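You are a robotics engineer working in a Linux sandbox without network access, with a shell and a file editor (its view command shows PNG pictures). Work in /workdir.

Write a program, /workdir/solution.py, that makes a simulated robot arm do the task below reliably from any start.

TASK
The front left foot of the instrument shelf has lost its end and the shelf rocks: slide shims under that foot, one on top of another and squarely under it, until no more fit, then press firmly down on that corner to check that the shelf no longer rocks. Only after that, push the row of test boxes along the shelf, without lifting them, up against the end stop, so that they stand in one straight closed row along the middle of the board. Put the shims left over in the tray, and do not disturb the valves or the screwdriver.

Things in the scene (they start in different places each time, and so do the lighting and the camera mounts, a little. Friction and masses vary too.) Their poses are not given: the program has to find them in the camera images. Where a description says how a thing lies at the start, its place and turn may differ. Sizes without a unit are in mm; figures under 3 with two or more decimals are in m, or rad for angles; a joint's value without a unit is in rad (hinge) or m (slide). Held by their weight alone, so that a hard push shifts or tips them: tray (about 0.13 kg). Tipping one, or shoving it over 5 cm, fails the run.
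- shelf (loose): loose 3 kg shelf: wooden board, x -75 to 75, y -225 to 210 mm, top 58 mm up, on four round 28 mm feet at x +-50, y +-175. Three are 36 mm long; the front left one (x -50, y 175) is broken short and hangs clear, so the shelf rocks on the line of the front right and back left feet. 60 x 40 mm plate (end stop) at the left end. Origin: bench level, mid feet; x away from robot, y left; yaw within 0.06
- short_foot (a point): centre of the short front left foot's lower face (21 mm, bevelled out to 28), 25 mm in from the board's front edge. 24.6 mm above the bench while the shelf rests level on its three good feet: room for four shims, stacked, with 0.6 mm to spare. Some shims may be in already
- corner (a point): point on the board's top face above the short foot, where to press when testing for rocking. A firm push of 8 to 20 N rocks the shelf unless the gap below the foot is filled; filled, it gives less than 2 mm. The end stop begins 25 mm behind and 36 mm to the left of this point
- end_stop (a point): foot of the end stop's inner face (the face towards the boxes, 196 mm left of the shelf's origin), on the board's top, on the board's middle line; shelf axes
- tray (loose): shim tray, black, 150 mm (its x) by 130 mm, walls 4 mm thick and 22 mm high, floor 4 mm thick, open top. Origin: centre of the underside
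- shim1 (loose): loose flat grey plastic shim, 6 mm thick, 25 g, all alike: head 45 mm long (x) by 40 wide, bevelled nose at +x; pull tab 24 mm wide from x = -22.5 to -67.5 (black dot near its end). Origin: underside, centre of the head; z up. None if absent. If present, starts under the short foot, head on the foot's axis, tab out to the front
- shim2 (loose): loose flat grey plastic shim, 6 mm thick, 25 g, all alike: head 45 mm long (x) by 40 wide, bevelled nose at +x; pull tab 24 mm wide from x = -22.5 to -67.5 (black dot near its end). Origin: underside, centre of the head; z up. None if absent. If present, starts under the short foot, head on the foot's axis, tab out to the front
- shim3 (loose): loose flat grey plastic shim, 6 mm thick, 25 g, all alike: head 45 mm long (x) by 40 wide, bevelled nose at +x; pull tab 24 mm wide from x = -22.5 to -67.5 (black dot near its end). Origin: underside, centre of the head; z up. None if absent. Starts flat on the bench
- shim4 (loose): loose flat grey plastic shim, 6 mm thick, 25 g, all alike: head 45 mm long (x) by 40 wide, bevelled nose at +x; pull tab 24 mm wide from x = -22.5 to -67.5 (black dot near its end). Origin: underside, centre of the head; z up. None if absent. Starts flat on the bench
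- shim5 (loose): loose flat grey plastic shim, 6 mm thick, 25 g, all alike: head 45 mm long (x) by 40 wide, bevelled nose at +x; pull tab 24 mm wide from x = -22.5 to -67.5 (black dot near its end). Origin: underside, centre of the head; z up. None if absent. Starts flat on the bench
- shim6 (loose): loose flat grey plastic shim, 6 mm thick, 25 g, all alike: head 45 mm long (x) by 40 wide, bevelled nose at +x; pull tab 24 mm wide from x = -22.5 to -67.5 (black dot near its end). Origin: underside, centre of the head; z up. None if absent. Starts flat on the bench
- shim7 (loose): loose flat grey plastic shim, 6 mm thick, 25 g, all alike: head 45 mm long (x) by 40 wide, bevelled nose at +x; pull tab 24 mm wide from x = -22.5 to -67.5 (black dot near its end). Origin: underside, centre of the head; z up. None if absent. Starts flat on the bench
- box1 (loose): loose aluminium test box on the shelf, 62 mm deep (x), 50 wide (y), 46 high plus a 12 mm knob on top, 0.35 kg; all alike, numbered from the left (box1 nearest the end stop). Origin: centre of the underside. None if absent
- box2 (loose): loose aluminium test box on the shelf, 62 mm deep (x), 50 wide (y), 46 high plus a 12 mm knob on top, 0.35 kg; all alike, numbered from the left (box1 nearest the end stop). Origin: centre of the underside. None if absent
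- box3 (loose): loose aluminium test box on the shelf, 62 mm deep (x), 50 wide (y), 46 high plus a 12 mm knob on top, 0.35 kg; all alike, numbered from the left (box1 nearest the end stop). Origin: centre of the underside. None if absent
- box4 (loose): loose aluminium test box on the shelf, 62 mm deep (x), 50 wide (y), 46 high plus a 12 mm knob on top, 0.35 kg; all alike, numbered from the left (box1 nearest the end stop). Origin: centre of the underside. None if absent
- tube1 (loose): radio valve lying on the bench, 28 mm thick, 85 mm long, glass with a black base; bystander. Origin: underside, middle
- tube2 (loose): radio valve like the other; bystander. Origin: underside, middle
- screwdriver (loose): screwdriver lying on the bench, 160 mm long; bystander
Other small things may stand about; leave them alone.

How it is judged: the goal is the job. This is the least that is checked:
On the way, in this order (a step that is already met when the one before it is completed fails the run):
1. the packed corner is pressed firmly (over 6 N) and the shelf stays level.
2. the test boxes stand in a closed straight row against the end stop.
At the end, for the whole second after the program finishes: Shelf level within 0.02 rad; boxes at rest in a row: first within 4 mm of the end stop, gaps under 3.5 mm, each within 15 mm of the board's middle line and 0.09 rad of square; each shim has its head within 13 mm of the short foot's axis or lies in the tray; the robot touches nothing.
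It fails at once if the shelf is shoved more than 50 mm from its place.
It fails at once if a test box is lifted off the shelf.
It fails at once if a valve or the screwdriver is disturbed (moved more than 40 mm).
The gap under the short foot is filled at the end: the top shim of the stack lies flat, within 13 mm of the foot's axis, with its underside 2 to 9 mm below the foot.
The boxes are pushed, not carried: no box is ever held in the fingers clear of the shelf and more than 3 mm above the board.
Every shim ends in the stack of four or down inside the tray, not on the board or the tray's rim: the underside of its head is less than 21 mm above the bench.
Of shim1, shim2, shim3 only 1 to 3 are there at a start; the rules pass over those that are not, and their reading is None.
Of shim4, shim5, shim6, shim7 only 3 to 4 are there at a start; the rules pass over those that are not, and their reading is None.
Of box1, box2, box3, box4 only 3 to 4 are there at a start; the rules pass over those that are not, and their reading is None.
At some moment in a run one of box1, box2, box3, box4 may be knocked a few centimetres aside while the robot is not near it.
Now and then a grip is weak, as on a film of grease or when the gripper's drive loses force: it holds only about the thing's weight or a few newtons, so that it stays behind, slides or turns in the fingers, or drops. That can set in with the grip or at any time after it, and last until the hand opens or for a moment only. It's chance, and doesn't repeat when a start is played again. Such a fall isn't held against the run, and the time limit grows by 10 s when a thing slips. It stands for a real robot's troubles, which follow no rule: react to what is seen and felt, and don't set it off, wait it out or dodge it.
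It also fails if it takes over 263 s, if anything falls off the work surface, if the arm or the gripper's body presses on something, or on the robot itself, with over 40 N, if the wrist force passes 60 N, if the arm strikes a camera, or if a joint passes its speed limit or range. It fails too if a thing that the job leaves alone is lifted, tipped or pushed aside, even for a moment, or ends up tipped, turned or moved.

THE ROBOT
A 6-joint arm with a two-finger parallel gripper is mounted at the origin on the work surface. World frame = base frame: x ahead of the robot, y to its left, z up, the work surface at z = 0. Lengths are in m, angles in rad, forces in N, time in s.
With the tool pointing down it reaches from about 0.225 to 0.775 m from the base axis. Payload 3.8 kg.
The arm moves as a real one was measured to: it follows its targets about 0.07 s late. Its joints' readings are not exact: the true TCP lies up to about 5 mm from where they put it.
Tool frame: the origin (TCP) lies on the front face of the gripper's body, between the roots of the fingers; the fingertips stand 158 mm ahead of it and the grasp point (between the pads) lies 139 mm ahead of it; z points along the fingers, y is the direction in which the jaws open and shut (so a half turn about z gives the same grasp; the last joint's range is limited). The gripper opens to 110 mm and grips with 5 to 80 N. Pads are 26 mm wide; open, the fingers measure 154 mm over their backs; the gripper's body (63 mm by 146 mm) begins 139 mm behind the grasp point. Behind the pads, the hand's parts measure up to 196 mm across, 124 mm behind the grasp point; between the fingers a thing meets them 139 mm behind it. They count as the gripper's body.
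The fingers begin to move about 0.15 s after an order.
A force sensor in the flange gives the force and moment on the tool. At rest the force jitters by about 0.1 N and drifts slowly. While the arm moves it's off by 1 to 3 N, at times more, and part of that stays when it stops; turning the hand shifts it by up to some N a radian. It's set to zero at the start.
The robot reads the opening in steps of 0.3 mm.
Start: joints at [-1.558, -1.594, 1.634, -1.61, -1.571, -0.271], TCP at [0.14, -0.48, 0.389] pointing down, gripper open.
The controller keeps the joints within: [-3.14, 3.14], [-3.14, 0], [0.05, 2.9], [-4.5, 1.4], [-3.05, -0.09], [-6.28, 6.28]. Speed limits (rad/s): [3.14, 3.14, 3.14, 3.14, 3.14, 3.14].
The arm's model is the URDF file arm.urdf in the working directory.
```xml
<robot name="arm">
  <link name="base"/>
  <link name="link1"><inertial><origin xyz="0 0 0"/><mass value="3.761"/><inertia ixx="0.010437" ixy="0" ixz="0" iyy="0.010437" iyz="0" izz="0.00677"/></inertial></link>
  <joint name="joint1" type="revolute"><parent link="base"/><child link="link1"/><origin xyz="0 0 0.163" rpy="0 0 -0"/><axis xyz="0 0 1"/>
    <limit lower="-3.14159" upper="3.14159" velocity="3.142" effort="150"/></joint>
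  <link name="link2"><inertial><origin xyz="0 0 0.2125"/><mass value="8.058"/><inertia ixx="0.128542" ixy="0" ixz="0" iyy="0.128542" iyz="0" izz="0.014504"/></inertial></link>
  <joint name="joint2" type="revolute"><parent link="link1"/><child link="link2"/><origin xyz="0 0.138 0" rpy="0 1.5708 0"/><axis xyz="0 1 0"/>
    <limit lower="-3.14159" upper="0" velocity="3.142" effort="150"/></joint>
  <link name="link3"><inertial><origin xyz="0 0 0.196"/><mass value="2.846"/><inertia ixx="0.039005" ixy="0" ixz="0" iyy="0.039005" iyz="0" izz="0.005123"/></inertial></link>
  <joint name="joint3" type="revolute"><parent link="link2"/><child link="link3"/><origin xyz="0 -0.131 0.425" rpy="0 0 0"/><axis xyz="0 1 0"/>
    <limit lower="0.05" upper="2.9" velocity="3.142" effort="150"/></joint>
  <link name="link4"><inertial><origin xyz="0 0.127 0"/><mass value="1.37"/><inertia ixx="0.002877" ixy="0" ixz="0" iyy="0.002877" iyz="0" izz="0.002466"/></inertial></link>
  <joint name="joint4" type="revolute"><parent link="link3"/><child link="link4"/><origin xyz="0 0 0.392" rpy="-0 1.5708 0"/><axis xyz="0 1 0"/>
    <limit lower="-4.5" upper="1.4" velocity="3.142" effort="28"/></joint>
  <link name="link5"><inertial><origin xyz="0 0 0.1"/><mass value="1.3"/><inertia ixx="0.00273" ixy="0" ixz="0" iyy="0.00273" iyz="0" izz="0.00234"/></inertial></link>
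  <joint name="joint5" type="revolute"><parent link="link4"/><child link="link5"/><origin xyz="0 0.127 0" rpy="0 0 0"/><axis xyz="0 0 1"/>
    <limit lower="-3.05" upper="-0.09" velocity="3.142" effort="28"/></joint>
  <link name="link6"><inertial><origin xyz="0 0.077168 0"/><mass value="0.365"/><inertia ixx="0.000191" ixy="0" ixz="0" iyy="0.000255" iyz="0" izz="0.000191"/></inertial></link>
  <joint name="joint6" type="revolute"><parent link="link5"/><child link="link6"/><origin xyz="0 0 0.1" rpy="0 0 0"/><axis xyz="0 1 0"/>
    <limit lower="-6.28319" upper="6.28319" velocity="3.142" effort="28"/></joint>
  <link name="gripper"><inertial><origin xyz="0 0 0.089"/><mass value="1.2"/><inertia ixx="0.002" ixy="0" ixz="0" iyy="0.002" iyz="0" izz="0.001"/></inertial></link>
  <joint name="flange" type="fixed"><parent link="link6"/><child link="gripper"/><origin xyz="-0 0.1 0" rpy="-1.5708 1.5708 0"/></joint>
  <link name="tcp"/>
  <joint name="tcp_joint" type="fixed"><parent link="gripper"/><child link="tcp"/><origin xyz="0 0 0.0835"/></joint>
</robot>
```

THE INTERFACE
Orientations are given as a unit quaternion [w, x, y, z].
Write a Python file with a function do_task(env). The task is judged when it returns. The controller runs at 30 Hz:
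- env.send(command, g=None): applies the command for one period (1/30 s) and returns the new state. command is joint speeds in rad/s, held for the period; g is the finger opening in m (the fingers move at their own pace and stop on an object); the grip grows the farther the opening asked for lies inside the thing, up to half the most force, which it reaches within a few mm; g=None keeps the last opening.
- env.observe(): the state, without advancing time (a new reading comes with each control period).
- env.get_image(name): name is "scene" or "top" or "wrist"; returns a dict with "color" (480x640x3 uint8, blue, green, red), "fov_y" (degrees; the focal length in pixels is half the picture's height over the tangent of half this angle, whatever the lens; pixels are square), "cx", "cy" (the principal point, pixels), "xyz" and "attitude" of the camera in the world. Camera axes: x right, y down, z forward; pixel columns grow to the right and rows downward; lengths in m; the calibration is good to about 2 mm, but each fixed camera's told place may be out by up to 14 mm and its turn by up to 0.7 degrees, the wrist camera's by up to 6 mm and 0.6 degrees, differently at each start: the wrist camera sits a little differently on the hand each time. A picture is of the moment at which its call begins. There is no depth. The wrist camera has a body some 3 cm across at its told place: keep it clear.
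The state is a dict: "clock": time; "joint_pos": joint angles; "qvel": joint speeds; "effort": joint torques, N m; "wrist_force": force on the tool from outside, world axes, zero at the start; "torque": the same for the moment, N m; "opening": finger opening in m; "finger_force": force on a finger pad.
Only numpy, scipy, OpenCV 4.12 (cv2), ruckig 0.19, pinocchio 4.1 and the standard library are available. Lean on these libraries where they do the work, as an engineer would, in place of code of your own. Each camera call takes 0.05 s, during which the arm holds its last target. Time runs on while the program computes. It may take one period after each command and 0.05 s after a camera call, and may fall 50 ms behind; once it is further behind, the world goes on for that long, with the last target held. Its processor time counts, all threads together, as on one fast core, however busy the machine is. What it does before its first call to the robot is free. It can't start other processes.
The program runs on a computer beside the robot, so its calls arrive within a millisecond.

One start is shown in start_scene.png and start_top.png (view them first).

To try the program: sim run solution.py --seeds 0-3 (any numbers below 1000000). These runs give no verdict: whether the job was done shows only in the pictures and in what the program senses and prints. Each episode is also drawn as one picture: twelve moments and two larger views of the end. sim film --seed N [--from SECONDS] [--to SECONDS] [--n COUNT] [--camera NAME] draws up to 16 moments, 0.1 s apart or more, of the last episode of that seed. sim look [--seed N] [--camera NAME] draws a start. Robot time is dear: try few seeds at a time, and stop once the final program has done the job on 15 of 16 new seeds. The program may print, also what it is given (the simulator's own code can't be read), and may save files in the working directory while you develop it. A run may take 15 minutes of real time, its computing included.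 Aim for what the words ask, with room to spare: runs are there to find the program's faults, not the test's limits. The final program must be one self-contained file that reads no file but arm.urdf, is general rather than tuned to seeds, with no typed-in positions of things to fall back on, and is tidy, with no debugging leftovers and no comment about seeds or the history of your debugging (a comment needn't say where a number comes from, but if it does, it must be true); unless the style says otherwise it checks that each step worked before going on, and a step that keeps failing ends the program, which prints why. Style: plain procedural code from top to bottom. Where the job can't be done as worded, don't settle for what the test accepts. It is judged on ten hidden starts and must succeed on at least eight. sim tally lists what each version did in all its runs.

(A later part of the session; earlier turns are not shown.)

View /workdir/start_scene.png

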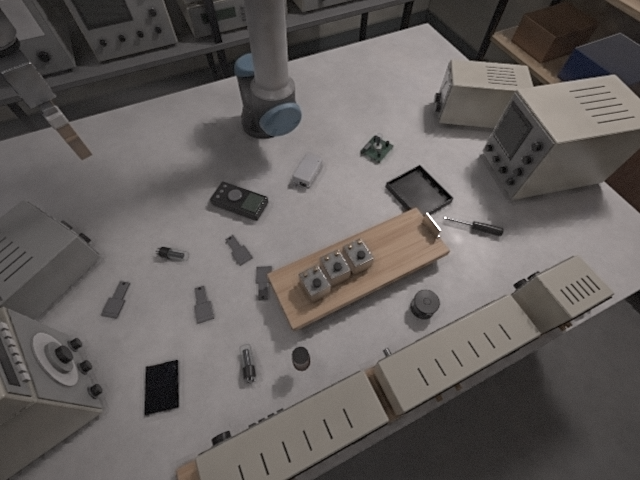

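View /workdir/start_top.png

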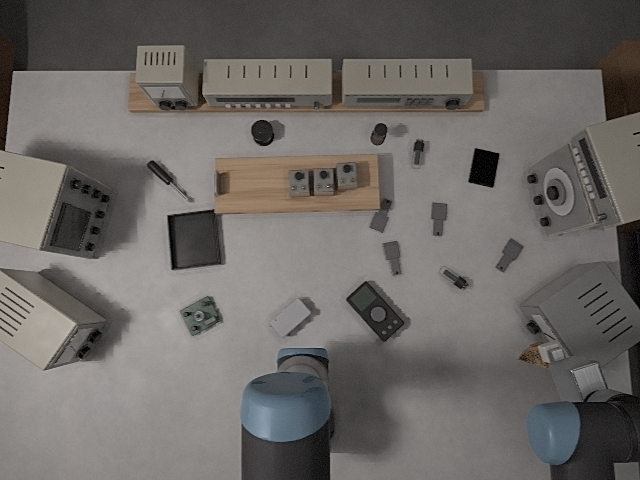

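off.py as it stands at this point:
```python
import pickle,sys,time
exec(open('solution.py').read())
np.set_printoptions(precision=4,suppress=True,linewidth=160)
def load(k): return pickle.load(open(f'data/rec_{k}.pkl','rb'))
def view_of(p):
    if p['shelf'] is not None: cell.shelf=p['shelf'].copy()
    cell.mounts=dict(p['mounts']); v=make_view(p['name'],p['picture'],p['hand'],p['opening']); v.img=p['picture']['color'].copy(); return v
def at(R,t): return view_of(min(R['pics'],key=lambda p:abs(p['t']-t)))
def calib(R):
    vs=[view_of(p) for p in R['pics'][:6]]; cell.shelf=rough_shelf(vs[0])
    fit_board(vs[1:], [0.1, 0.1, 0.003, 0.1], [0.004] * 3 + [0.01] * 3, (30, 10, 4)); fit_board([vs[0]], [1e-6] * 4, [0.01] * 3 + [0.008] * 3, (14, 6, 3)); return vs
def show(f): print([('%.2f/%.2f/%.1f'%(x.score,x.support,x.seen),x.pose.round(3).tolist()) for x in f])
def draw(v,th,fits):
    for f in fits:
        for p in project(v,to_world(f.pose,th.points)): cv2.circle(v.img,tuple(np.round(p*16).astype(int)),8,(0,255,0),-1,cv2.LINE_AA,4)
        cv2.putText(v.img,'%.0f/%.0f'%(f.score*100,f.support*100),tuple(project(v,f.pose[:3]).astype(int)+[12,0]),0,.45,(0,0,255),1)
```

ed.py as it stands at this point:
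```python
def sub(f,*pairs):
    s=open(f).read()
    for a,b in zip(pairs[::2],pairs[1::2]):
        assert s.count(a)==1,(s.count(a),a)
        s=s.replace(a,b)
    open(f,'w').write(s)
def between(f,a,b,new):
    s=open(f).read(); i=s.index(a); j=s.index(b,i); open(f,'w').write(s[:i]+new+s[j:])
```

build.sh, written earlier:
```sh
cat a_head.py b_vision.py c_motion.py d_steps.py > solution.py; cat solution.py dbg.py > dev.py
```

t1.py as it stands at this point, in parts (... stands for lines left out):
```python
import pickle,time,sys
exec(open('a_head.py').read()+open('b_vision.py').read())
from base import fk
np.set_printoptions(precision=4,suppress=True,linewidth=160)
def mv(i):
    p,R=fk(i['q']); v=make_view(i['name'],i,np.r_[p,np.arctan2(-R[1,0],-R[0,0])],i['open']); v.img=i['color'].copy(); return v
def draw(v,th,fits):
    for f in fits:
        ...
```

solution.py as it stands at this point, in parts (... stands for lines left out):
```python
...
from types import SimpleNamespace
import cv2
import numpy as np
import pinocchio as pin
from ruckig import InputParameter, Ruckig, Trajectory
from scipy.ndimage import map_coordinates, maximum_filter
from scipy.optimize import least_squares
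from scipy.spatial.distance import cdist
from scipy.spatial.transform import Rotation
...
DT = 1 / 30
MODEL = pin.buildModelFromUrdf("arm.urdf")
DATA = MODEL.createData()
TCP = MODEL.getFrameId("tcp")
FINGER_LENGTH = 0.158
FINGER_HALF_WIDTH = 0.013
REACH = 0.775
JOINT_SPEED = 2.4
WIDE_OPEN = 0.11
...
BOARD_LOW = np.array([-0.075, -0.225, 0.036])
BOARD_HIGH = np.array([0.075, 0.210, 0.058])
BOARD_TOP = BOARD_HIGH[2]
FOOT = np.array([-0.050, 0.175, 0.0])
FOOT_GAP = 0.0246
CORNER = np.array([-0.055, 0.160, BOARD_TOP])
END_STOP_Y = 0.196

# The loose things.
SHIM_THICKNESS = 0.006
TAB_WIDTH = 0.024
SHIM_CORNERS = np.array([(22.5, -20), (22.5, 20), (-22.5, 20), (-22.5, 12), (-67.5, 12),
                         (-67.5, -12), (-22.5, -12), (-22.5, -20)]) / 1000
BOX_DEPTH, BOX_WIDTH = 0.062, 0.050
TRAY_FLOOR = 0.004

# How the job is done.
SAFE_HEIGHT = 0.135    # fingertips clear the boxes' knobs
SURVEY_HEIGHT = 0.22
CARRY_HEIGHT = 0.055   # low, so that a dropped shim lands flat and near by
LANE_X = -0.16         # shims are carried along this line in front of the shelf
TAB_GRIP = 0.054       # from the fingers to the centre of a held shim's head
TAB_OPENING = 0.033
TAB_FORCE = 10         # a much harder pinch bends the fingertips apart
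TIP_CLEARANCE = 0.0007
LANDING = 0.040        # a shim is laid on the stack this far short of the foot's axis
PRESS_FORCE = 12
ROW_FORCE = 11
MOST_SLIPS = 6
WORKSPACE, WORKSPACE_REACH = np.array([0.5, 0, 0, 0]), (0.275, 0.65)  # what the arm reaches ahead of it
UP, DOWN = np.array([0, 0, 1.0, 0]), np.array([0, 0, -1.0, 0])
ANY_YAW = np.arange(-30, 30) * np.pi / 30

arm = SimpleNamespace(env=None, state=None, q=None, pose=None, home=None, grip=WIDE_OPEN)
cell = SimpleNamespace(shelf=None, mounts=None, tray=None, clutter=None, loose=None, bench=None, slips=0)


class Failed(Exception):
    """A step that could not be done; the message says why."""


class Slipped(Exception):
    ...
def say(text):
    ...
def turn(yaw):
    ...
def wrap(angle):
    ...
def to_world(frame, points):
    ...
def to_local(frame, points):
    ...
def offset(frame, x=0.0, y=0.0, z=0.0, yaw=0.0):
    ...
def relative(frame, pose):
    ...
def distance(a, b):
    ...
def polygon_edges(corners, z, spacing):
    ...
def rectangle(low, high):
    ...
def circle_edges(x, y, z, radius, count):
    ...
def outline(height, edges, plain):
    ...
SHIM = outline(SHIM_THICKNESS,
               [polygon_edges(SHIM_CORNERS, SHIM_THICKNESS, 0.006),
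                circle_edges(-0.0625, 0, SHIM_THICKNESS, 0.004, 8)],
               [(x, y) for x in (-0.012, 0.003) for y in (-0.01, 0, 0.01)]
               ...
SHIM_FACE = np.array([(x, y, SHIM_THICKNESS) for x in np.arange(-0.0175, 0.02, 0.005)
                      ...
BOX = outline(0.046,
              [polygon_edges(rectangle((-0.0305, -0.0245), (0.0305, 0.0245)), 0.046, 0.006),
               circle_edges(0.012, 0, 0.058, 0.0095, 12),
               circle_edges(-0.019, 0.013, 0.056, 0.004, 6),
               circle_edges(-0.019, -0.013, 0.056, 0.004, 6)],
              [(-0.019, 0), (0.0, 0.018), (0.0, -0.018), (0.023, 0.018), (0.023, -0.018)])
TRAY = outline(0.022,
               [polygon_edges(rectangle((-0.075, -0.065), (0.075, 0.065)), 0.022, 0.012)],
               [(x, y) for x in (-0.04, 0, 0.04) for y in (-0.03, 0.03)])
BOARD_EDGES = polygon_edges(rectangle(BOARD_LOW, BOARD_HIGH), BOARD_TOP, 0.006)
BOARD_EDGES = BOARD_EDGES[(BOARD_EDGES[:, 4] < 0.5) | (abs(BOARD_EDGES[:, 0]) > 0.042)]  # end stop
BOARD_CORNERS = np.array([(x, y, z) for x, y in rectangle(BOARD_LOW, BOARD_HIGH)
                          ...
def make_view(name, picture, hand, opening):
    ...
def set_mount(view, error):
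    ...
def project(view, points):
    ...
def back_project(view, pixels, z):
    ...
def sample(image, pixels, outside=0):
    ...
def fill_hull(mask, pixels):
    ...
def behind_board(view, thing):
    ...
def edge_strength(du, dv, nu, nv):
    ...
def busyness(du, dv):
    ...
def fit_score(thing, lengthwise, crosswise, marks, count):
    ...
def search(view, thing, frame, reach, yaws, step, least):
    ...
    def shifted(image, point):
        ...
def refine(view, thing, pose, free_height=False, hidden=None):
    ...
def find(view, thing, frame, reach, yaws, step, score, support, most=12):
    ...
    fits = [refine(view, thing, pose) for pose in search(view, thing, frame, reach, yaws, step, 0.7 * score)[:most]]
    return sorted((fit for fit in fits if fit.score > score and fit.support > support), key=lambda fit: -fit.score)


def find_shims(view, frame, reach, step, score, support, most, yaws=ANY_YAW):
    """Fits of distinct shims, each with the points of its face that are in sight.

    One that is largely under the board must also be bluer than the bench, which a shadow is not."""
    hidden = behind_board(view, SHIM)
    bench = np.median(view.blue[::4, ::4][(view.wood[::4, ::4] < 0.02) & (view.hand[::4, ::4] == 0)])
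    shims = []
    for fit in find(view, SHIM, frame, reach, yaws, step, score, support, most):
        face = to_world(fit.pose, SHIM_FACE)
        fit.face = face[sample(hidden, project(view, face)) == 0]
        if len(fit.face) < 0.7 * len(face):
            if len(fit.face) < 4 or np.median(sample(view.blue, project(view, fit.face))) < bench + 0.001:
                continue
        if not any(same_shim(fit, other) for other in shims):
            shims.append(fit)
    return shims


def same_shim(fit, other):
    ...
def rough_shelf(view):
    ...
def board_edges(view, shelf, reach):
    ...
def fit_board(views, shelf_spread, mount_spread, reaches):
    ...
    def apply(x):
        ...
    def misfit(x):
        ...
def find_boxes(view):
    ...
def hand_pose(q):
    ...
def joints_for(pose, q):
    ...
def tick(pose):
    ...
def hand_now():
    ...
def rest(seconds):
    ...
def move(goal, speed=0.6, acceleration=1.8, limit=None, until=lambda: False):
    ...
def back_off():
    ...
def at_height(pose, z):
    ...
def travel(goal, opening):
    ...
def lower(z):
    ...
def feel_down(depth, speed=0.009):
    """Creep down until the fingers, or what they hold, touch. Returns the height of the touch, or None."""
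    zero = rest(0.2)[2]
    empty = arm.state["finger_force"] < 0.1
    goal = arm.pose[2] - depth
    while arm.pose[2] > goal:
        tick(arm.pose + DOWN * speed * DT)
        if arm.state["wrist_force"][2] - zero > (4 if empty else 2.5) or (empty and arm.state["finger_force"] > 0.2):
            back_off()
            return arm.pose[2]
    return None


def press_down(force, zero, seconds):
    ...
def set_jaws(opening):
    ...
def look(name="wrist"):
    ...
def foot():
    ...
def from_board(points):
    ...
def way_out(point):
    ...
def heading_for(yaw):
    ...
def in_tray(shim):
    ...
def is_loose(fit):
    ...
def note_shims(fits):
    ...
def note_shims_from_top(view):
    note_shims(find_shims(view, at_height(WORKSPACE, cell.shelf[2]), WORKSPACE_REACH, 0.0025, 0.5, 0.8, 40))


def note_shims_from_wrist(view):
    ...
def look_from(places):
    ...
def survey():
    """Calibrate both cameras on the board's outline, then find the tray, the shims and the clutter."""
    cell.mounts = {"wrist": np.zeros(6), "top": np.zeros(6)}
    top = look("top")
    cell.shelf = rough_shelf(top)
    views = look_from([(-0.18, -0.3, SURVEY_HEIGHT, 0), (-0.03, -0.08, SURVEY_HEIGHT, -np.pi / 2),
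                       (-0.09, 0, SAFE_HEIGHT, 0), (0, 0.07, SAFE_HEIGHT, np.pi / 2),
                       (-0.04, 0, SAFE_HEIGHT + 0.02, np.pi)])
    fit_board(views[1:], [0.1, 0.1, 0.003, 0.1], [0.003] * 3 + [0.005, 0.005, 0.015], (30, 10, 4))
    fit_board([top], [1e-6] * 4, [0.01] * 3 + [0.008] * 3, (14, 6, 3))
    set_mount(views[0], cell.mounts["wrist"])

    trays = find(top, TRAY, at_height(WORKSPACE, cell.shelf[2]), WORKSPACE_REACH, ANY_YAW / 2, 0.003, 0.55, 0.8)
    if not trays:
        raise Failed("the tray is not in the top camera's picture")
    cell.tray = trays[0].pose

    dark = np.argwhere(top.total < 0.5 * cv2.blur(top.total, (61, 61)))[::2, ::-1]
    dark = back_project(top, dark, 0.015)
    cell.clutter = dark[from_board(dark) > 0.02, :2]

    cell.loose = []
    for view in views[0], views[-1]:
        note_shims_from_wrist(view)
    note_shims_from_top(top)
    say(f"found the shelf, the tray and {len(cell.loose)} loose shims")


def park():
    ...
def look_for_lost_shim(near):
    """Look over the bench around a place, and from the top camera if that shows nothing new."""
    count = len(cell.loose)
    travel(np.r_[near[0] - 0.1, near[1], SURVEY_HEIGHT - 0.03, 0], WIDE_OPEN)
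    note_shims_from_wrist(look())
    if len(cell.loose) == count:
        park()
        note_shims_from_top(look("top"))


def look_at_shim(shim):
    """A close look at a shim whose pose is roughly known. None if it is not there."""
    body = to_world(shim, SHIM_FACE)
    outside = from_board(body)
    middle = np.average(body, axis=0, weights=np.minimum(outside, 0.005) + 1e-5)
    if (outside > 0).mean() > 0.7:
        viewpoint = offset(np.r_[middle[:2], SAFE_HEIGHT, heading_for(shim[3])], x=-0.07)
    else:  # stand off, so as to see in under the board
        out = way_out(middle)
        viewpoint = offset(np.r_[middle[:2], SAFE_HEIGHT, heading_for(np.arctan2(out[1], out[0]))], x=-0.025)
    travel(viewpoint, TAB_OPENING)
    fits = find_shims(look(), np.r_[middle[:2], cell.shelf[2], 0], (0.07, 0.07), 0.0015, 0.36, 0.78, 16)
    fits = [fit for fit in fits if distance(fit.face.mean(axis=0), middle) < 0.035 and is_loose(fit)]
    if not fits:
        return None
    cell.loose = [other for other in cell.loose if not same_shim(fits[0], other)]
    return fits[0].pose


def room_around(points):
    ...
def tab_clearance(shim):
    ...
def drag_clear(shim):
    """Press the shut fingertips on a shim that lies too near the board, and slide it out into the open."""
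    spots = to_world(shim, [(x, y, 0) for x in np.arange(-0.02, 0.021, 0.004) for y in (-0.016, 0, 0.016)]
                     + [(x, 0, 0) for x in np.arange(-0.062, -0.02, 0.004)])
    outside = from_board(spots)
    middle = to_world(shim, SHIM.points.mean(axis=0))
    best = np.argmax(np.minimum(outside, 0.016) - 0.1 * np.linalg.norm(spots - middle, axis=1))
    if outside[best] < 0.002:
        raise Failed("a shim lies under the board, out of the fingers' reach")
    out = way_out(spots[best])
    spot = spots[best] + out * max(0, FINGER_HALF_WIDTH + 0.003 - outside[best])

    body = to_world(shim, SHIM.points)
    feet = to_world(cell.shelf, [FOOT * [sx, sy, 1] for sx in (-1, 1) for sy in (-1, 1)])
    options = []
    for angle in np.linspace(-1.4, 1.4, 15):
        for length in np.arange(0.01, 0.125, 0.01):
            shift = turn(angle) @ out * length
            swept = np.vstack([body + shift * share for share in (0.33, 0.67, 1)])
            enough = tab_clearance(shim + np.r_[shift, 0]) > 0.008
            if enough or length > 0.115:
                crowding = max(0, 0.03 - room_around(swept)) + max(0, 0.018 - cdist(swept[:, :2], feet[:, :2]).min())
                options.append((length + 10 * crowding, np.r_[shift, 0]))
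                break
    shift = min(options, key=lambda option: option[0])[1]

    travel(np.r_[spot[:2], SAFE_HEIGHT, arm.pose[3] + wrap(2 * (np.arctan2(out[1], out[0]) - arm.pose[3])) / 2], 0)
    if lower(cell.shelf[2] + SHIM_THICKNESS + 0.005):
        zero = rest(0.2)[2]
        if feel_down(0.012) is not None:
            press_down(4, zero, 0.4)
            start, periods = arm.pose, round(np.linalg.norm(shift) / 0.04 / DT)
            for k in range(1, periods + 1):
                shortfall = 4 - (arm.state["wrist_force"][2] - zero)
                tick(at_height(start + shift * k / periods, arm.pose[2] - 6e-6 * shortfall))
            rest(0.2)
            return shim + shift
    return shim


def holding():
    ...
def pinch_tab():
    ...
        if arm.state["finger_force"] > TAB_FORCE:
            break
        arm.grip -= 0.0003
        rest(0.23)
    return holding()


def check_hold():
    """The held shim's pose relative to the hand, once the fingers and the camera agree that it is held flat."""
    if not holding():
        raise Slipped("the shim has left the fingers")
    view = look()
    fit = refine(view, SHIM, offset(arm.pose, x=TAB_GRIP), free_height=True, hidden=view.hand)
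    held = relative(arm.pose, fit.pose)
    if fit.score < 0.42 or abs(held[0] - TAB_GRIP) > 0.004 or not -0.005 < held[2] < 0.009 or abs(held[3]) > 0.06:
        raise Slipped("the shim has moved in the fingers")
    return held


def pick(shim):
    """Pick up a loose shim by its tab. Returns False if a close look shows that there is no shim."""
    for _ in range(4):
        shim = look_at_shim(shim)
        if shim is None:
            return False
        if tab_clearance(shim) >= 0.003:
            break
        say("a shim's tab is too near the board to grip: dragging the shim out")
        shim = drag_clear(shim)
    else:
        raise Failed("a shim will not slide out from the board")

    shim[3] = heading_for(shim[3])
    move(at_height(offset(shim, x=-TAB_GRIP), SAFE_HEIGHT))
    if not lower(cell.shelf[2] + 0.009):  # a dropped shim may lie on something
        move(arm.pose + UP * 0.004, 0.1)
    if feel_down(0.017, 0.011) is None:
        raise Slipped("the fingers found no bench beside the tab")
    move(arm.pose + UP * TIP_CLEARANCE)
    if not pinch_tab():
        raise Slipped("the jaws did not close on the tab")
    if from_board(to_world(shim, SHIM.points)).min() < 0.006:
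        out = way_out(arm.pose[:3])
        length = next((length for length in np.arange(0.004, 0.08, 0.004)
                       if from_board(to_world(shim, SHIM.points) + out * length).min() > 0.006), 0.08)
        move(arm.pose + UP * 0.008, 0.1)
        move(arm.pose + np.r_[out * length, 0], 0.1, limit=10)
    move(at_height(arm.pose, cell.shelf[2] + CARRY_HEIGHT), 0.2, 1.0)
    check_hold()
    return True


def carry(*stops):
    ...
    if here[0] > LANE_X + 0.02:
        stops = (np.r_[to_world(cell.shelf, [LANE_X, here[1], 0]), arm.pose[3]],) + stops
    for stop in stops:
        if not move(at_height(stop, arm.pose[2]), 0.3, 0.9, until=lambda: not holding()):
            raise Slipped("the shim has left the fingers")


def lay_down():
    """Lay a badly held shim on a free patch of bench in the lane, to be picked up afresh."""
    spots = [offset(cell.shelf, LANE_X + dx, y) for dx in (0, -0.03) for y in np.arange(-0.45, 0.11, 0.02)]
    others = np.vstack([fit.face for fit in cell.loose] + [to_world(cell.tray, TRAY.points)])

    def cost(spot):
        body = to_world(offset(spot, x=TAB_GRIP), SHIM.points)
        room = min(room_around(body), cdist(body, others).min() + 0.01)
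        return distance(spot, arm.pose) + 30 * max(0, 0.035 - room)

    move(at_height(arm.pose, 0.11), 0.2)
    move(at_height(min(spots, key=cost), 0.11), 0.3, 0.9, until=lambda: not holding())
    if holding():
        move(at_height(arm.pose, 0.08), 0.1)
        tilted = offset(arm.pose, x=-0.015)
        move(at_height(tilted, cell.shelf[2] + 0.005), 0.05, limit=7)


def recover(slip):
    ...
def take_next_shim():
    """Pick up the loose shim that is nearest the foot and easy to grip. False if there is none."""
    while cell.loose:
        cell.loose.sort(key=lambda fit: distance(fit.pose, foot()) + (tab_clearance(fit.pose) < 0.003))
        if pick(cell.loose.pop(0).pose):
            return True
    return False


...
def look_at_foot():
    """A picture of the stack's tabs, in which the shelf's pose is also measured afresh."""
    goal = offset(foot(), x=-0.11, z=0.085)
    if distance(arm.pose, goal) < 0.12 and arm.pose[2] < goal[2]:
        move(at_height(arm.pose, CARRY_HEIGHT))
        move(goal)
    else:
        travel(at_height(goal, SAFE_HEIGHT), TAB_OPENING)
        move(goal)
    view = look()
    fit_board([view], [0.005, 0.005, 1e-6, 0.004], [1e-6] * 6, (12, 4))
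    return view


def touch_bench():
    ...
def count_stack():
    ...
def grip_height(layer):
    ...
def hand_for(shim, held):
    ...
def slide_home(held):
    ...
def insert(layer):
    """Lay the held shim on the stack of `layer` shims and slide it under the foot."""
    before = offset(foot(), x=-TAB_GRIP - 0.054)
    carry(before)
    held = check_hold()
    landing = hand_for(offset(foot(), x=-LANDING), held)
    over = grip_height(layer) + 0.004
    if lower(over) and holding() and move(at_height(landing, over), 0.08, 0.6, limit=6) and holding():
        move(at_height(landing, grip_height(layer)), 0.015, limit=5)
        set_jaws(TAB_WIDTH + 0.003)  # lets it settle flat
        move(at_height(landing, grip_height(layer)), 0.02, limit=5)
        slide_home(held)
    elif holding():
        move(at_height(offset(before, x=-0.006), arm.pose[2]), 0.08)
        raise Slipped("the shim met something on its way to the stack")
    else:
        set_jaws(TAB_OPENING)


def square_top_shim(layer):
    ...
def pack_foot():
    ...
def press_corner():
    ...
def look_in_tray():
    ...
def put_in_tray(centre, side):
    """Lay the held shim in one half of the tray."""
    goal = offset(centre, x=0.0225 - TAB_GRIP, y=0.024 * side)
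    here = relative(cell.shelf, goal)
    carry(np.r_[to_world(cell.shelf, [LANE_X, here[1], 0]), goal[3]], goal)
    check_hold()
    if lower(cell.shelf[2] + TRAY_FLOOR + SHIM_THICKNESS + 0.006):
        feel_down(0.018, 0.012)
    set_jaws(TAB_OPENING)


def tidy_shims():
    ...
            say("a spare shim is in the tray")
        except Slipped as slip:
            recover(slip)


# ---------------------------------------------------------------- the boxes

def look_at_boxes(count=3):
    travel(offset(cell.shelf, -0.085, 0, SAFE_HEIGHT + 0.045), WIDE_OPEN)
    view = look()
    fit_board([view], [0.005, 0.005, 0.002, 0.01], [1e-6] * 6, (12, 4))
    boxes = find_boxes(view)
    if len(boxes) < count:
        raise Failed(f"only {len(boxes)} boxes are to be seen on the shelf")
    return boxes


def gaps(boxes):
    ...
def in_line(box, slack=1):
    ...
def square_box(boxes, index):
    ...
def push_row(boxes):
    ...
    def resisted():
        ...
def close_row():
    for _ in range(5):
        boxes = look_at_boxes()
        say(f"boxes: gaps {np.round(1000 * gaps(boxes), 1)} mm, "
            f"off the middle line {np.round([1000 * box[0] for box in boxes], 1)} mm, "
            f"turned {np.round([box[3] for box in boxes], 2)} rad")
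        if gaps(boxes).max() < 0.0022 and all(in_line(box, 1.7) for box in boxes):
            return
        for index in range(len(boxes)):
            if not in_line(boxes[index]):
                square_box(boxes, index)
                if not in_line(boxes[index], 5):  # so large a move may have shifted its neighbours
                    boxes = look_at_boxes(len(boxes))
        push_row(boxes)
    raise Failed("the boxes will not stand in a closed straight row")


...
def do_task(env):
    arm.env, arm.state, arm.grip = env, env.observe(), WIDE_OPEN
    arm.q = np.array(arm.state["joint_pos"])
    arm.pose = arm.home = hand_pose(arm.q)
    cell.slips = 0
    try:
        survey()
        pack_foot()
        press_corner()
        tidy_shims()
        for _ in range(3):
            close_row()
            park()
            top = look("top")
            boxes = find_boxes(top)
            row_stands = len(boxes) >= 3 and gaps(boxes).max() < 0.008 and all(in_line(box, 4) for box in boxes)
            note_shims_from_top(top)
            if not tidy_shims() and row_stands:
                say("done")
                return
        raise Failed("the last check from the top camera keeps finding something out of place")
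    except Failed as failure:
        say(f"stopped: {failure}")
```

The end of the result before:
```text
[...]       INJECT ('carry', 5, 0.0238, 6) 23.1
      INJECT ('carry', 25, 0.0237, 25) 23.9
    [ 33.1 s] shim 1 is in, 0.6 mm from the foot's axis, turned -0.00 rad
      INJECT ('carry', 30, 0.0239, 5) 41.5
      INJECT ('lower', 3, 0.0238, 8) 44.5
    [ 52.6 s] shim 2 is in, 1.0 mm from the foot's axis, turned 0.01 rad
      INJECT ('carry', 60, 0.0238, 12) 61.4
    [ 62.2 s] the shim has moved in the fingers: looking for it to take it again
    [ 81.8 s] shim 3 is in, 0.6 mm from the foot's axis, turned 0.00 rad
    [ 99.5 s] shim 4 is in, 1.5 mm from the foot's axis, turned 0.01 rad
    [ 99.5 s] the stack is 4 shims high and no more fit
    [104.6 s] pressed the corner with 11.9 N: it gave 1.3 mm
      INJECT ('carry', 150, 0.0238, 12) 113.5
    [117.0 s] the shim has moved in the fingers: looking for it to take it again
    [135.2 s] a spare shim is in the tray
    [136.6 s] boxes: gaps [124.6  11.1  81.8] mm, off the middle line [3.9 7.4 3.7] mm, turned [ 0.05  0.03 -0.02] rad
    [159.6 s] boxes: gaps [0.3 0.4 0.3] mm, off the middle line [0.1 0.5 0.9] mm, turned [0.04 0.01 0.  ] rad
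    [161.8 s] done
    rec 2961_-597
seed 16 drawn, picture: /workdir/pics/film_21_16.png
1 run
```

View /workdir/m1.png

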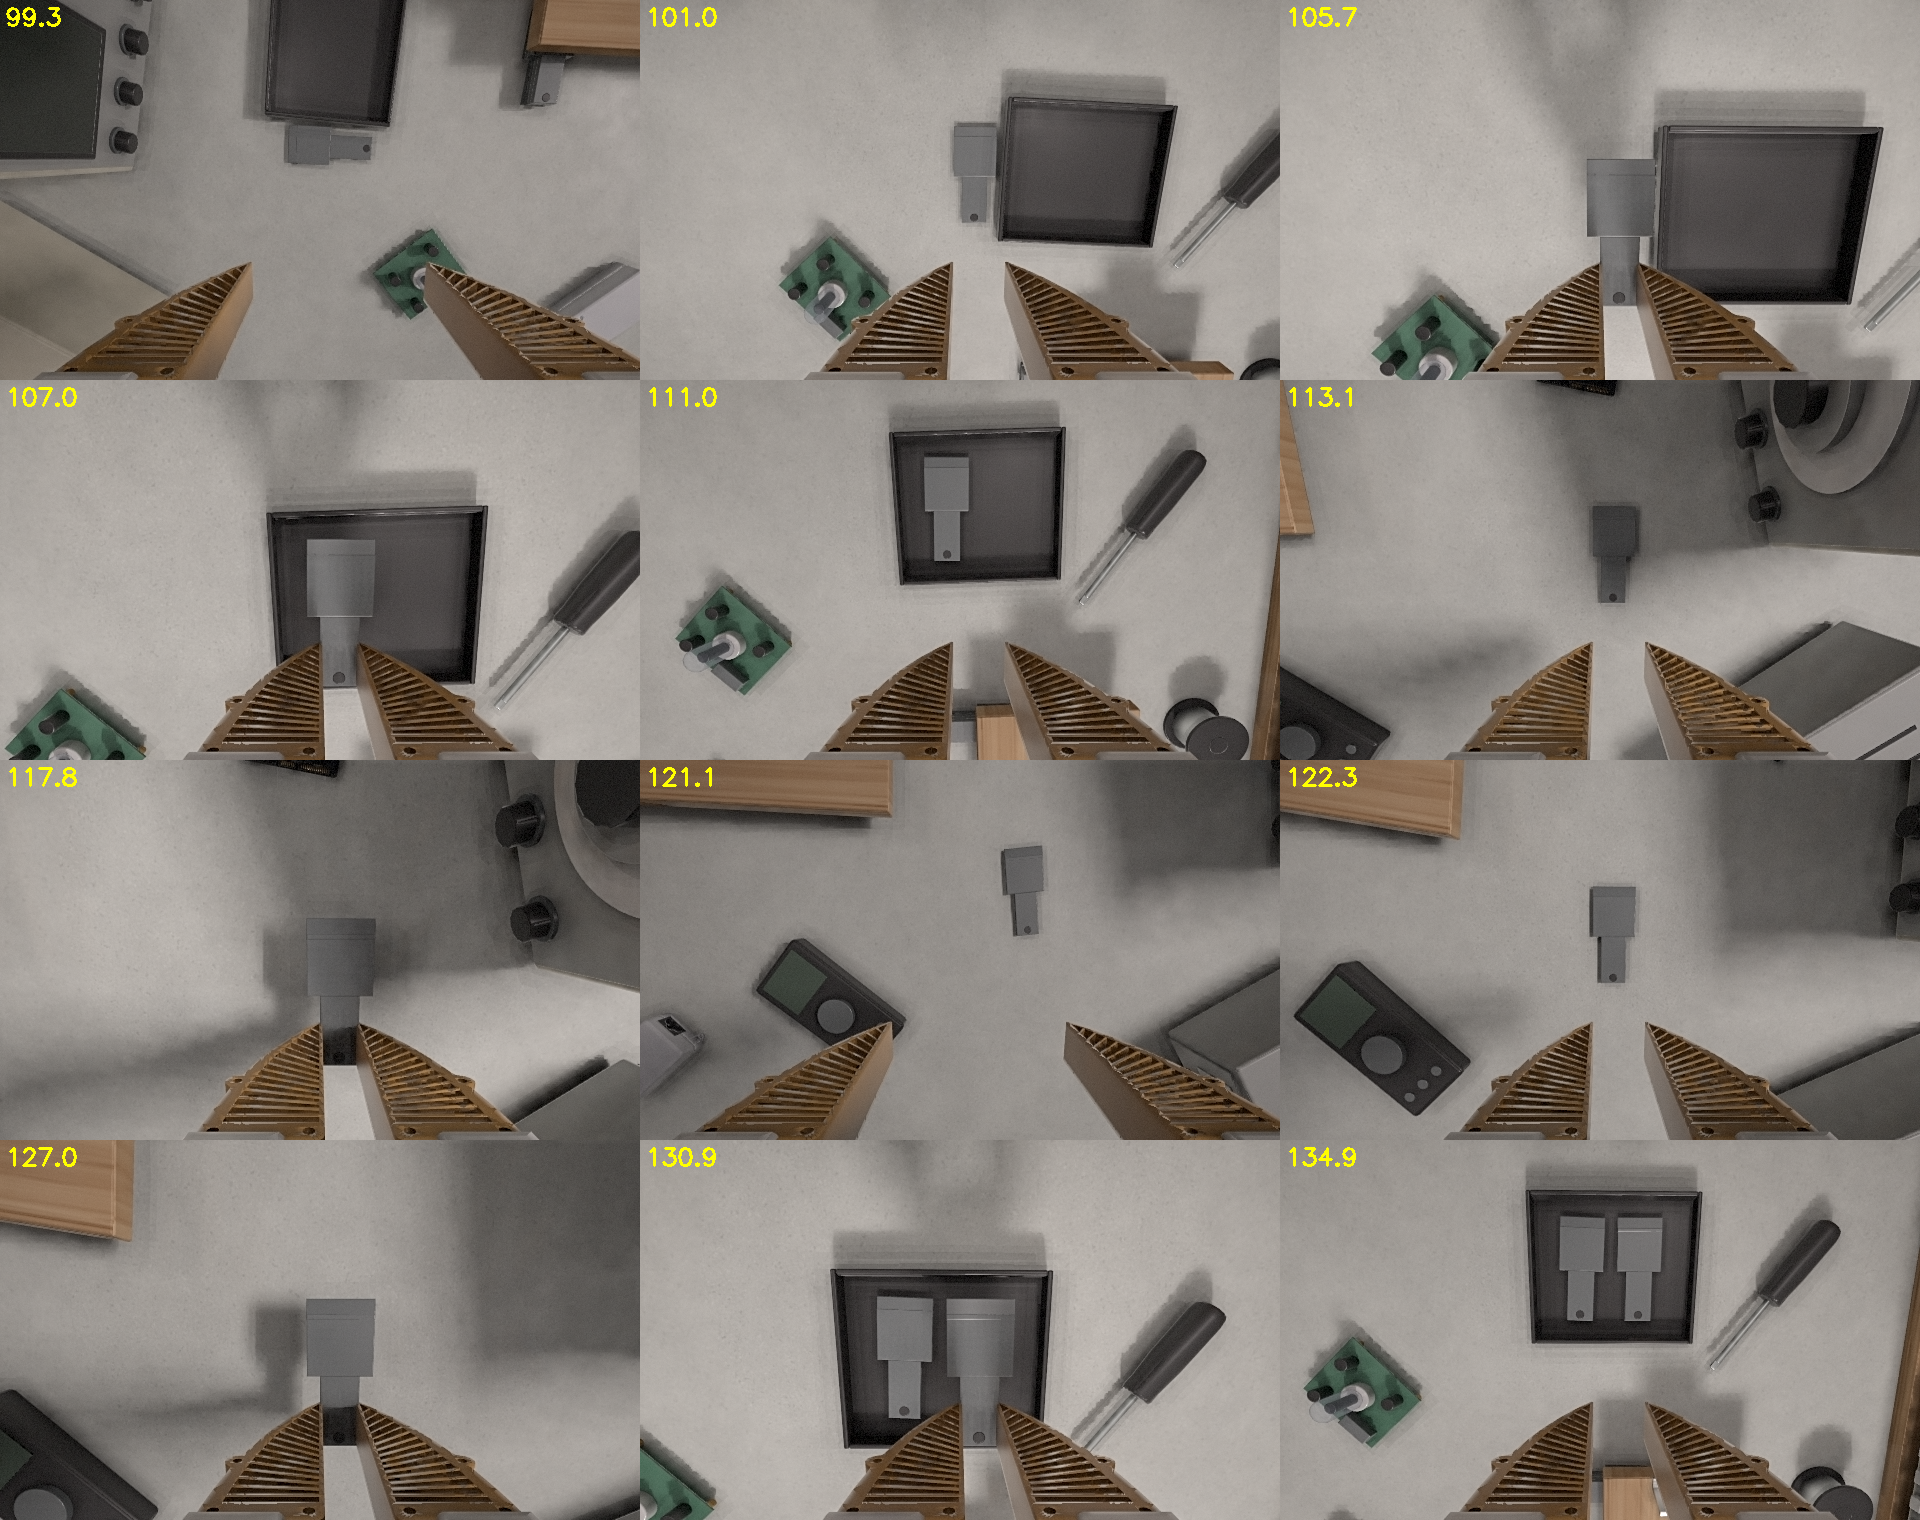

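```bash
cd /workdir; cat > t11.py <<'EOF'
from off import *
R=load('2961_-597'); ims=[]
for p in R['pics']:
    if p['name']=='wrist' and p['opening']<.025:
        v=view_of(p); f=refine(v,SHIM,offset(p['hand'],x=TAB_GRIP),True,v.hand); print(round(p['t']),(relative(p['hand'],f.pose)*1000).round(1),'%.2f %.2f'%(f.score,f.support))
for t in (62.2,68,117): ims.append(at(R,t).img[:380])
R=load('3065_-293')
for p in R['pics']:
    if p['t']>162.5:
        v=view_of(p)
        if p['name']=='top': draw(v,SHIM,find_shims(v, at_height(WORKSPACE, cell.shelf[2]), WORKSPACE_REACH, 0.0025, 0.44, 0.75, 40))
        ims.append(v.img[:380])
ims=(ims+[0*ims[0]]*3)[:6]
cv2.imwrite('m.png',np.vstack([np.hstack(ims[:3]),np.hstack(ims[3:])]))
EOF
python3 t11.py
```

View /workdir/m.png

```text
23 [54.2  0.2  5.   5.2] 0.60 0.98
24 [53.8  0.4  2.5 10.4] 0.64 0.98
41 [54.5  0.4  5.  10.4] 0.59 0.95
44 [54.4  0.4  3.7 10.4] 0.63 0.98
59 [53.8  0.   3.7  0. ] 0.55 0.93
62 [51.7  2.  -5.  57.1] 0.32 0.62
73 [54.4  0.   3.7  5.2] 0.65 0.98
74 [54.4  0.2  3.7  5.2] 0.65 0.98
89 [54.1  0.4  5.   5.2] 0.65 0.98
92 [53.8  0.2  2.5 10.4] 0.63 0.95
113 [54.2  0.   3.7  5.2] 0.61 0.98
117 [ 55.2  -2.7   3.7 -36.4] 0.26 0.50
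129 [54.4  0.   2.5  5.2] 0.67 0.98
131 [54.2 -0.2  2.5  0. ] 0.71 0.98
```

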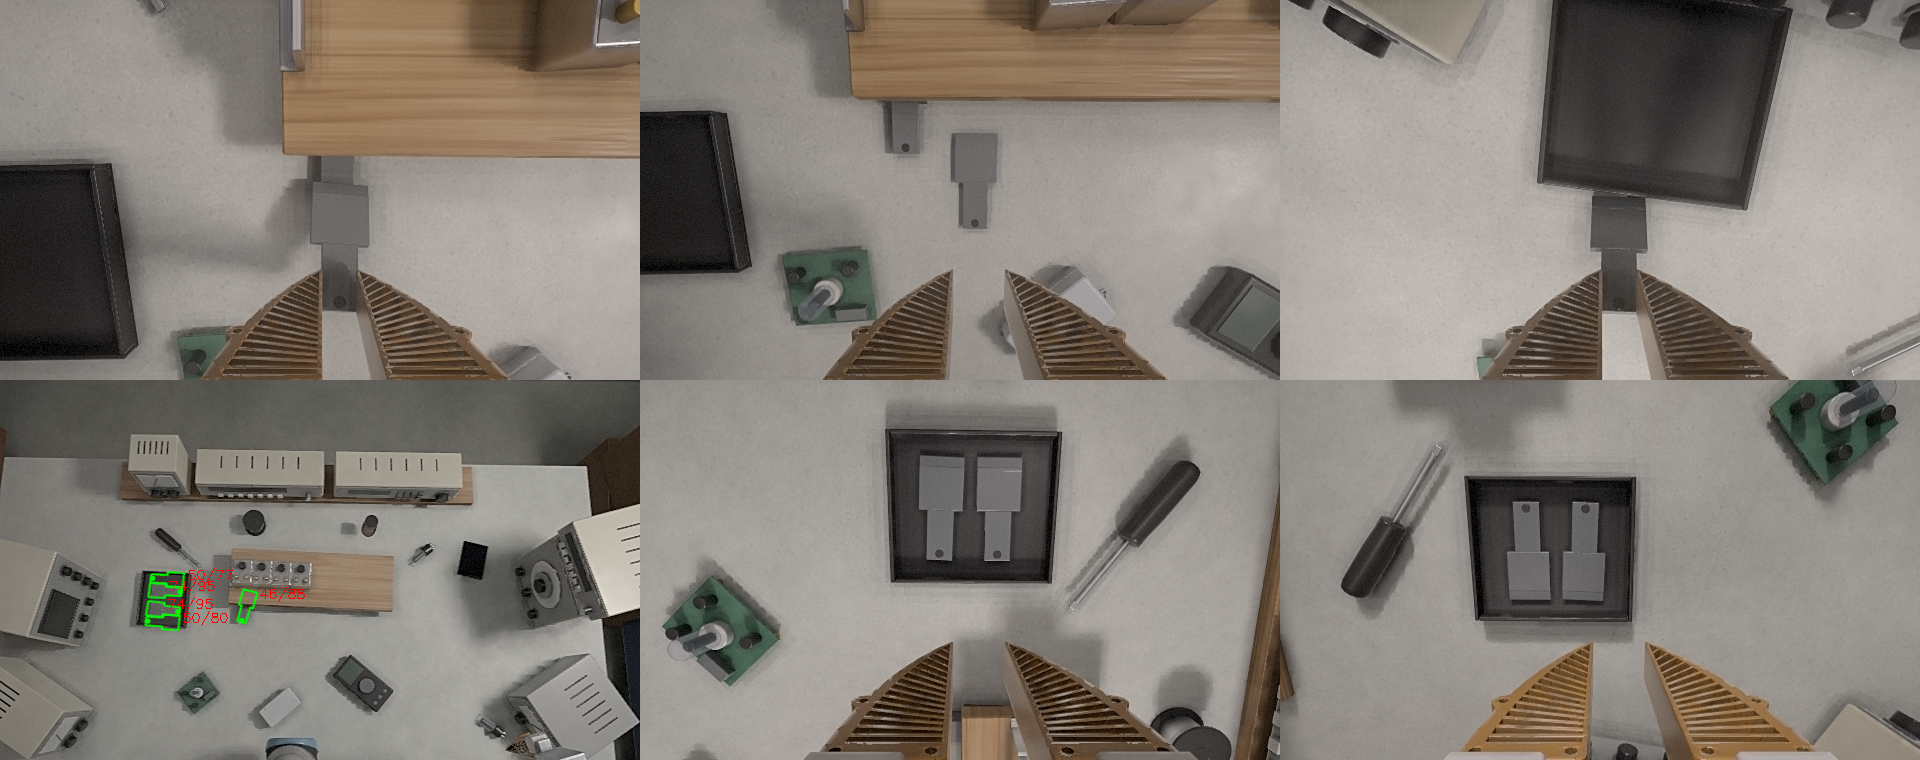

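```bash
cd /workdir; python3 - <<'EOF'
from ed import *
between('d_steps.py','def carry','def lay_down','''def carry(goal):
    """Carry the held shim level to a pose, checking the hold on the way and whenever the grip slackens."""
    goal = at_height(goal, arm.pose[2])
    while True:
        legs = np.ceil(distance(goal, arm.pose) / 0.3 + 1e-6)
        slack = arm.state["finger_force"] / 2
        arrived = move(arm.pose + (goal - arm.pose) / legs, 0.3, 1.0,
                       until=lambda: arm.state["finger_force"] < slack or not holding())
        held = check_hold()
        if arrived and legs == 1:
            return held


def in_lane(pose):
    """The pose in the lane in front of the shelf that is abreast of this one."""
    return np.r_[to_world(cell.shelf, [LANE_X, relative(cell.shelf, pose)[1], 0]), pose[3]]


''')
sub('d_steps.py',
'''    check_hold()
    return True
''','''    check_hold()
    if relative(cell.shelf, arm.pose)[0] > LANE_X + 0.02:
        carry(in_lane(arm.pose))
    return True
''',
'''    carry(before)
    held = check_hold()
''','''    held = carry(before)
''',
'''    here = relative(cell.shelf, goal)
    carry(np.r_[to_world(cell.shelf, [LANE_X, here[1], 0]), goal[3]], goal)
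    check_hold()
''','''    carry(in_lane(offset(goal, x=-0.125)))
    move(at_height(arm.pose, RIM_HEIGHT), 0.2, 1.0)
    if relative(cell.shelf, goal)[0] > LANE_X + 0.02:
        carry(in_lane(goal))
    carry(goal)
''',
'move(at_height(arm.pose, 0.11), 0.2)','move(at_height(arm.pose, RIM_HEIGHT), 0.2)',
'key=cost), 0.11)','key=cost), RIM_HEIGHT)',
'''        raise Failed("a shim lies under the board, out of the fingers' reach")
''','''        return None
''',
'''and slide it out into the open."""''','''and slide it out into the open.

    Returns where it should now be, or None if none of it is within the fingers' reach."""''',
'''    """Pick up a loose shim by its tab. Returns False if a close look shows that there is no shim."""
    for _ in range(4):
        shim = look_at_shim(shim)
        if shim is None:
            return False
        if tab_clearance(shim) >= 0.003:
            break
        say("a shim's tab is too near the board to grip: dragging the shim out")
        shim = drag_clear(shim)
    else:
        raise Failed("a shim will not slide out from the board")

''','''    """Pick up a loose shim by its tab and bring it to the lane. False if it is not there or cannot be had."""
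    shim = look_at_shim(shim)
    if shim is None:
        return False
    drags = 0
    while tab_clearance(shim) < TAB_ROOM:
        say("a shim's tab is too near the board to grip: dragging the shim out")
        shim = drag_clear(shim) if drags < 4 else None
        drags += 1
        if shim is None:
            cell.faults.add("a shim lies under the board and could not be drawn out")
            return False
        shim = look_at_shim(shim)
        if shim is None:
            raise Slipped("the shim did not go where it was dragged")

''',
'(tab_clearance(fit.pose) < 0.003)','(tab_clearance(fit.pose) < TAB_ROOM)',
'tab_clearance(shim + np.r_[shift, 0]) > 0.008','tab_clearance(shim + np.r_[shift, 0]) > TAB_ROOM + 0.006',
'0.0025, 0.5, 0.8, 40','0.0025, 0.53, 0.8, 40',
'''travel(np.r_[near[0] - 0.1, near[1], SURVEY_HEIGHT - 0.03, 0], WIDE_OPEN)''','''travel(np.r_[near[0] - 0.1, near[1], SURVEY_HEIGHT, 0], TAB_OPENING)''',
'goal = offset(foot(), x=-0.11, z=0.085)','goal = offset(foot(), x=BOARD_LOW[0] - FOOT[0] - 0.003 - arm.camera[0], z=0.085)',
'''    set_mount(views[0], cell.mounts["wrist"])
''','''    set_mount(views[0], cell.mounts["wrist"])
    arm.camera = to_local(arm.pose, views[-1].place)
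    cell.boxes = max(FEWEST_BOXES, len(find_boxes(views[2])))
''',
'''    say(f"found the shelf, the tray and {len(cell.loose)} loose shims")
''','''    say(f"found the shelf, the tray, {cell.boxes} boxes and {len(cell.loose)} loose shims")
    if len(cell.loose) < FEWEST_LOOSE_SHIMS:
        cell.faults.add("too few shims were in sight: one must lie hidden under the board")
''',
'look_at_boxes(len(boxes))','look_at_boxes()',
'len(boxes) >= 3 and','len(boxes) == cell.boxes and',
'''                say("done")
''','''                say("not all done: " + "; ".join(cell.faults) if cell.faults else "done")
''','    cell.slips = 0\n','    cell.slips, cell.faults = 0, set()\n')
between('d_steps.py','def look_at_boxes','def gaps','''def look_at_boxes():
    """The boxes' poses on the shelf, whose own pose is measured afresh in the same picture."""
    for y, z in ((0, SAFE_HEIGHT + 0.045), (0.04, SURVEY_HEIGHT)):
        travel(offset(cell.shelf, -0.005 - arm.camera[0], y, z), WIDE_OPEN)
        view = look()
        fit_board([view], [0.005, 0.005, 0.002, 0.01], [1e-6] * 6, (12, 4))
        boxes = find_boxes(view)
        if len(boxes) >= cell.boxes:
            cell.boxes = len(boxes)
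            return boxes
    raise Failed(f"only {len(boxes)} of the {cell.boxes} boxes are to be seen on the shelf")


''')
sub('a_head.py','LANE_X =','RIM_HEIGHT = 0.105     # even a shim that hangs from the fingers clears the tray\'s rim\nLANE_X =',
'TAB_FORCE =','TAB_ROOM = 0.003       # the least room between the fingers and the board\nTAB_FORCE =',
'TRAY_FLOOR = 0.004','TRAY_FLOOR = 0.004\nFEWEST_BOXES = FEWEST_LOOSE_SHIMS = 3',
'home=None, grip','home=None, camera=None, grip','loose=None, bench=None, slips=0','loose=None, bench=None,\n                       boxes=0, slips=0, faults=None')
sub('b_vision.py','''                continue
        if not any(same''','''                continue
        elif fit.score < 0.45:
            continue
        if not any(same''','''    One that is largely under the board must also be bluer than the bench, which a shadow is not."""''','''    A weak fit passes only if it is largely under the board and bluer than the bench, which a shadow is not."""''')
EOF
sh build.sh; sed -n '/^def drag_clear/,/^def recover/p' solution.py; python3 - <<'EOF'
from off import *
import glob
for f in glob.glob('data/rec_*'):
    R=pickle.load(open(f,'rb')); p=R['pics'][1]; print(f,to_local(p['hand'],p['picture']['xyz']))
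EOF
```

```text
def drag_clear(shim):
    """Press the shut fingertips on a shim that lies too near the board, and slide it out into the open.

    Returns where it should now be, or None if none of it is within the fingers' reach."""
    spots = to_world(shim, [(x, y, 0) for x in np.arange(-0.02, 0.021, 0.004) for y in (-0.016, 0, 0.016)]
                     + [(x, 0, 0) for x in np.arange(-0.062, -0.02, 0.004)])
    outside = from_board(spots)
    middle = to_world(shim, SHIM.points.mean(axis=0))
    best = np.argmax(np.minimum(outside, 0.016) - 0.1 * np.linalg.norm(spots - middle, axis=1))
    if outside[best] < 0.002:
        return None
    out = way_out(spots[best])
    spot = spots[best] + out * max(0, FINGER_HALF_WIDTH + 0.003 - outside[best])

    body = to_world(shim, SHIM.points)
    feet = to_world(cell.shelf, [FOOT * [sx, sy, 1] for sx in (-1, 1) for sy in (-1, 1)])
    options = []
    for angle in np.linspace(-1.4, 1.4, 15):
        for length in np.arange(0.01, 0.125, 0.01):
            shift = turn(angle) @ out * length
            swept = np.vstack([body + shift * share for share in (0.33, 0.67, 1)])
            enough = tab_clearance(shim + np.r_[shift, 0]) > TAB_ROOM + 0.006
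            if enough or length > 0.115:
                crowding = max(0, 0.03 - room_around(swept)) + max(0, 0.018 - cdist(swept[:, :2], feet[:, :2]).min())
                options.append((length + 10 * crowding, np.r_[shift, 0]))
                break
    shift = min(options, key=lambda option: option[0])[1]

    travel(np.r_[spot[:2], SAFE_HEIGHT, arm.pose[3] + wrap(2 * (np.arctan2(out[1], out[0]) - arm.pose[3])) / 2], 0)
    if lower(cell.shelf[2] + SHIM_THICKNESS + 0.005):
        zero = rest(0.2)[2]
        if feel_down(0.012) is not None:
            press_down(4, zero, 0.4)
            start, periods = arm.pose, round(np.linalg.norm(shift) / 0.04 / DT)
            for k in range(1, periods + 1):
                shortfall = 4 - (arm.state["wrist_force"][2] - zero)
                tick(at_height(start + shift * k / periods, arm.pose[2] - 6e-6 * shortfall))
            rest(0.2)
            return shim + shift
    return shim


def holding():
    """Whether something as wide as a tab is between the closed jaws, however weakly gripped."""
    opening = arm.state["opening"]
    return opening < TAB_WIDTH + 0.002 and (arm.state["finger_force"] > 0.05 or opening > arm.grip + 0.001)


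def pinch_tab():
    """Close on a tab. Returns whether it is there."""
    set_jaws(TAB_WIDTH - 0.0024)
    for _ in range(2):
        if arm.state["finger_force"] > TAB_FORCE:
            break
        arm.grip -= 0.0003
        rest(0.23)
    return holding()


def check_hold():
    """The held shim's pose relative to the hand, once the fingers and the camera agree that it is held flat."""
    if not holding():
        raise Slipped("the shim has left the fingers")
    view = look()
    fit = refine(view, SHIM, offset(arm.pose, x=TAB_GRIP), free_height=True, hidden=view.hand)
    held = relative(arm.pose, fit.pose)
    if fit.score < 0.42 or abs(held[0] - TAB_GRIP) > 0.004 or not -0.005 < held[2] < 0.009 or abs(held[3]) > 0.06:
        raise Slipped("the shim has moved in the fingers")
    return held


def pick(shim):
    """Pick up a loose shim by its tab and bring it to the lane. False if it is not there or cannot be had."""
    shim = look_at_shim(shim)
    if shim is None:
        return False
    drags = 0
    while tab_clearance(shim) < TAB_ROOM:
        say("a shim's tab is too near the board to grip: dragging the shim out")
        shim = drag_clear(shim) if drags < 4 else None
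        drags += 1
        if shim is None:
            cell.faults.add("a shim lies under the board and could not be drawn out")
            return False
        shim = look_at_shim(shim)
        if shim is None:
            raise Slipped("the shim did not go where it was dragged")

    shim[3] = heading_for(shim[3])
    move(at_height(offset(shim, x=-TAB_GRIP), SAFE_HEIGHT))
    if not lower(cell.shelf[2] + 0.009):  # a dropped shim may lie on something
        move(arm.pose + UP * 0.004, 0.1)
    if feel_down(0.017, 0.011) is None:
        raise Slipped("the fingers found no bench beside the tab")
    move(arm.pose + UP * TIP_CLEARANCE)
    if not pinch_tab():
        raise Slipped("the jaws did not close on the tab")
    if from_board(to_world(shim, SHIM.points)).min() < 0.006:
        out = way_out(arm.pose[:3])
        length = next((length for length in np.arange(0.004, 0.08, 0.004)
                       if from_board(to_world(shim, SHIM.points) + out * length).min() > 0.006), 0.08)
        move(arm.pose + UP * 0.008, 0.1)
        move(arm.pose + np.r_[out * length, 0], 0.1, limit=10)
    move(at_height(arm.pose, cell.shelf[2] + CARRY_HEIGHT), 0.2, 1.0)
    check_hold()
    if relative(cell.shelf, arm.pose)[0] > LANE_X + 0.02:
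        carry(in_lane(arm.pose))
    return True


def carry(goal):
    """Carry the held shim level to a pose, checking the hold on the way and whenever the grip slackens."""
    goal = at_height(goal, arm.pose[2])
    while True:
        legs = np.ceil(distance(goal, arm.pose) / 0.3 + 1e-6)
        slack = arm.state["finger_force"] / 2
        arrived = move(arm.pose + (goal - arm.pose) / legs, 0.3, 1.0,
                       until=lambda: arm.state["finger_force"] < slack or not holding())
        held = check_hold()
        if arrived and legs == 1:
            return held


def in_lane(pose):
    """The pose in the lane in front of the shelf that is abreast of this one."""
    return np.r_[to_world(cell.shelf, [LANE_X, relative(cell.shelf, pose)[1], 0]), pose[3]]


def lay_down():
    """Lay a badly held shim on a free patch of bench in the lane, to be picked up afresh."""
    spots = [offset(cell.shelf, LANE_X + dx, y) for dx in (0, -0.03) for y in np.arange(-0.45, 0.11, 0.02)]
    others = np.vstack([fit.face for fit in cell.loose] + [to_world(cell.tray, TRAY.points)])

    def cost(spot):
        body = to_world(offset(spot, x=TAB_GRIP), SHIM.points)
        room = min(room_around(body), cdist(body, others).min() + 0.01)
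        return distance(spot, arm.pose) + 30 * max(0, 0.035 - room)

    move(at_height(arm.pose, RIM_HEIGHT), 0.2)
    move(at_height(min(spots, key=cost), RIM_HEIGHT), 0.3, 0.9, until=lambda: not holding())
    if holding():
        move(at_height(arm.pose, 0.08), 0.1)
        tilted = offset(arm.pose, x=-0.015)
        move(at_height(tilted, cell.shelf[2] + 0.005), 0.05, limit=7)


def recover(slip):
data/rec_3054_-211.pkl [0.081  0.0115 0.221 ]
data/rec_3065_-293.pkl [0.0811 0.0114 0.221 ]
data/rec_2961_-597.pkl [0.081  0.0115 0.221 ]
data/rec_3186_-385.pkl [0.081  0.0115 0.221 ]
data/rec_3227_-200.pkl [0.0811 0.0114 0.221 ]
data/rec_2870_-343.pkl [0.0811 0.0115 0.221 ]
data/rec_3011_-250.pkl [0.0811 0.0115 0.221 ]
data/rec_2937_-452.pkl [0.0811 0.0115 0.221 ]
data/rec_2995_-591.pkl [0.0811 0.0114 0.221 ]
```

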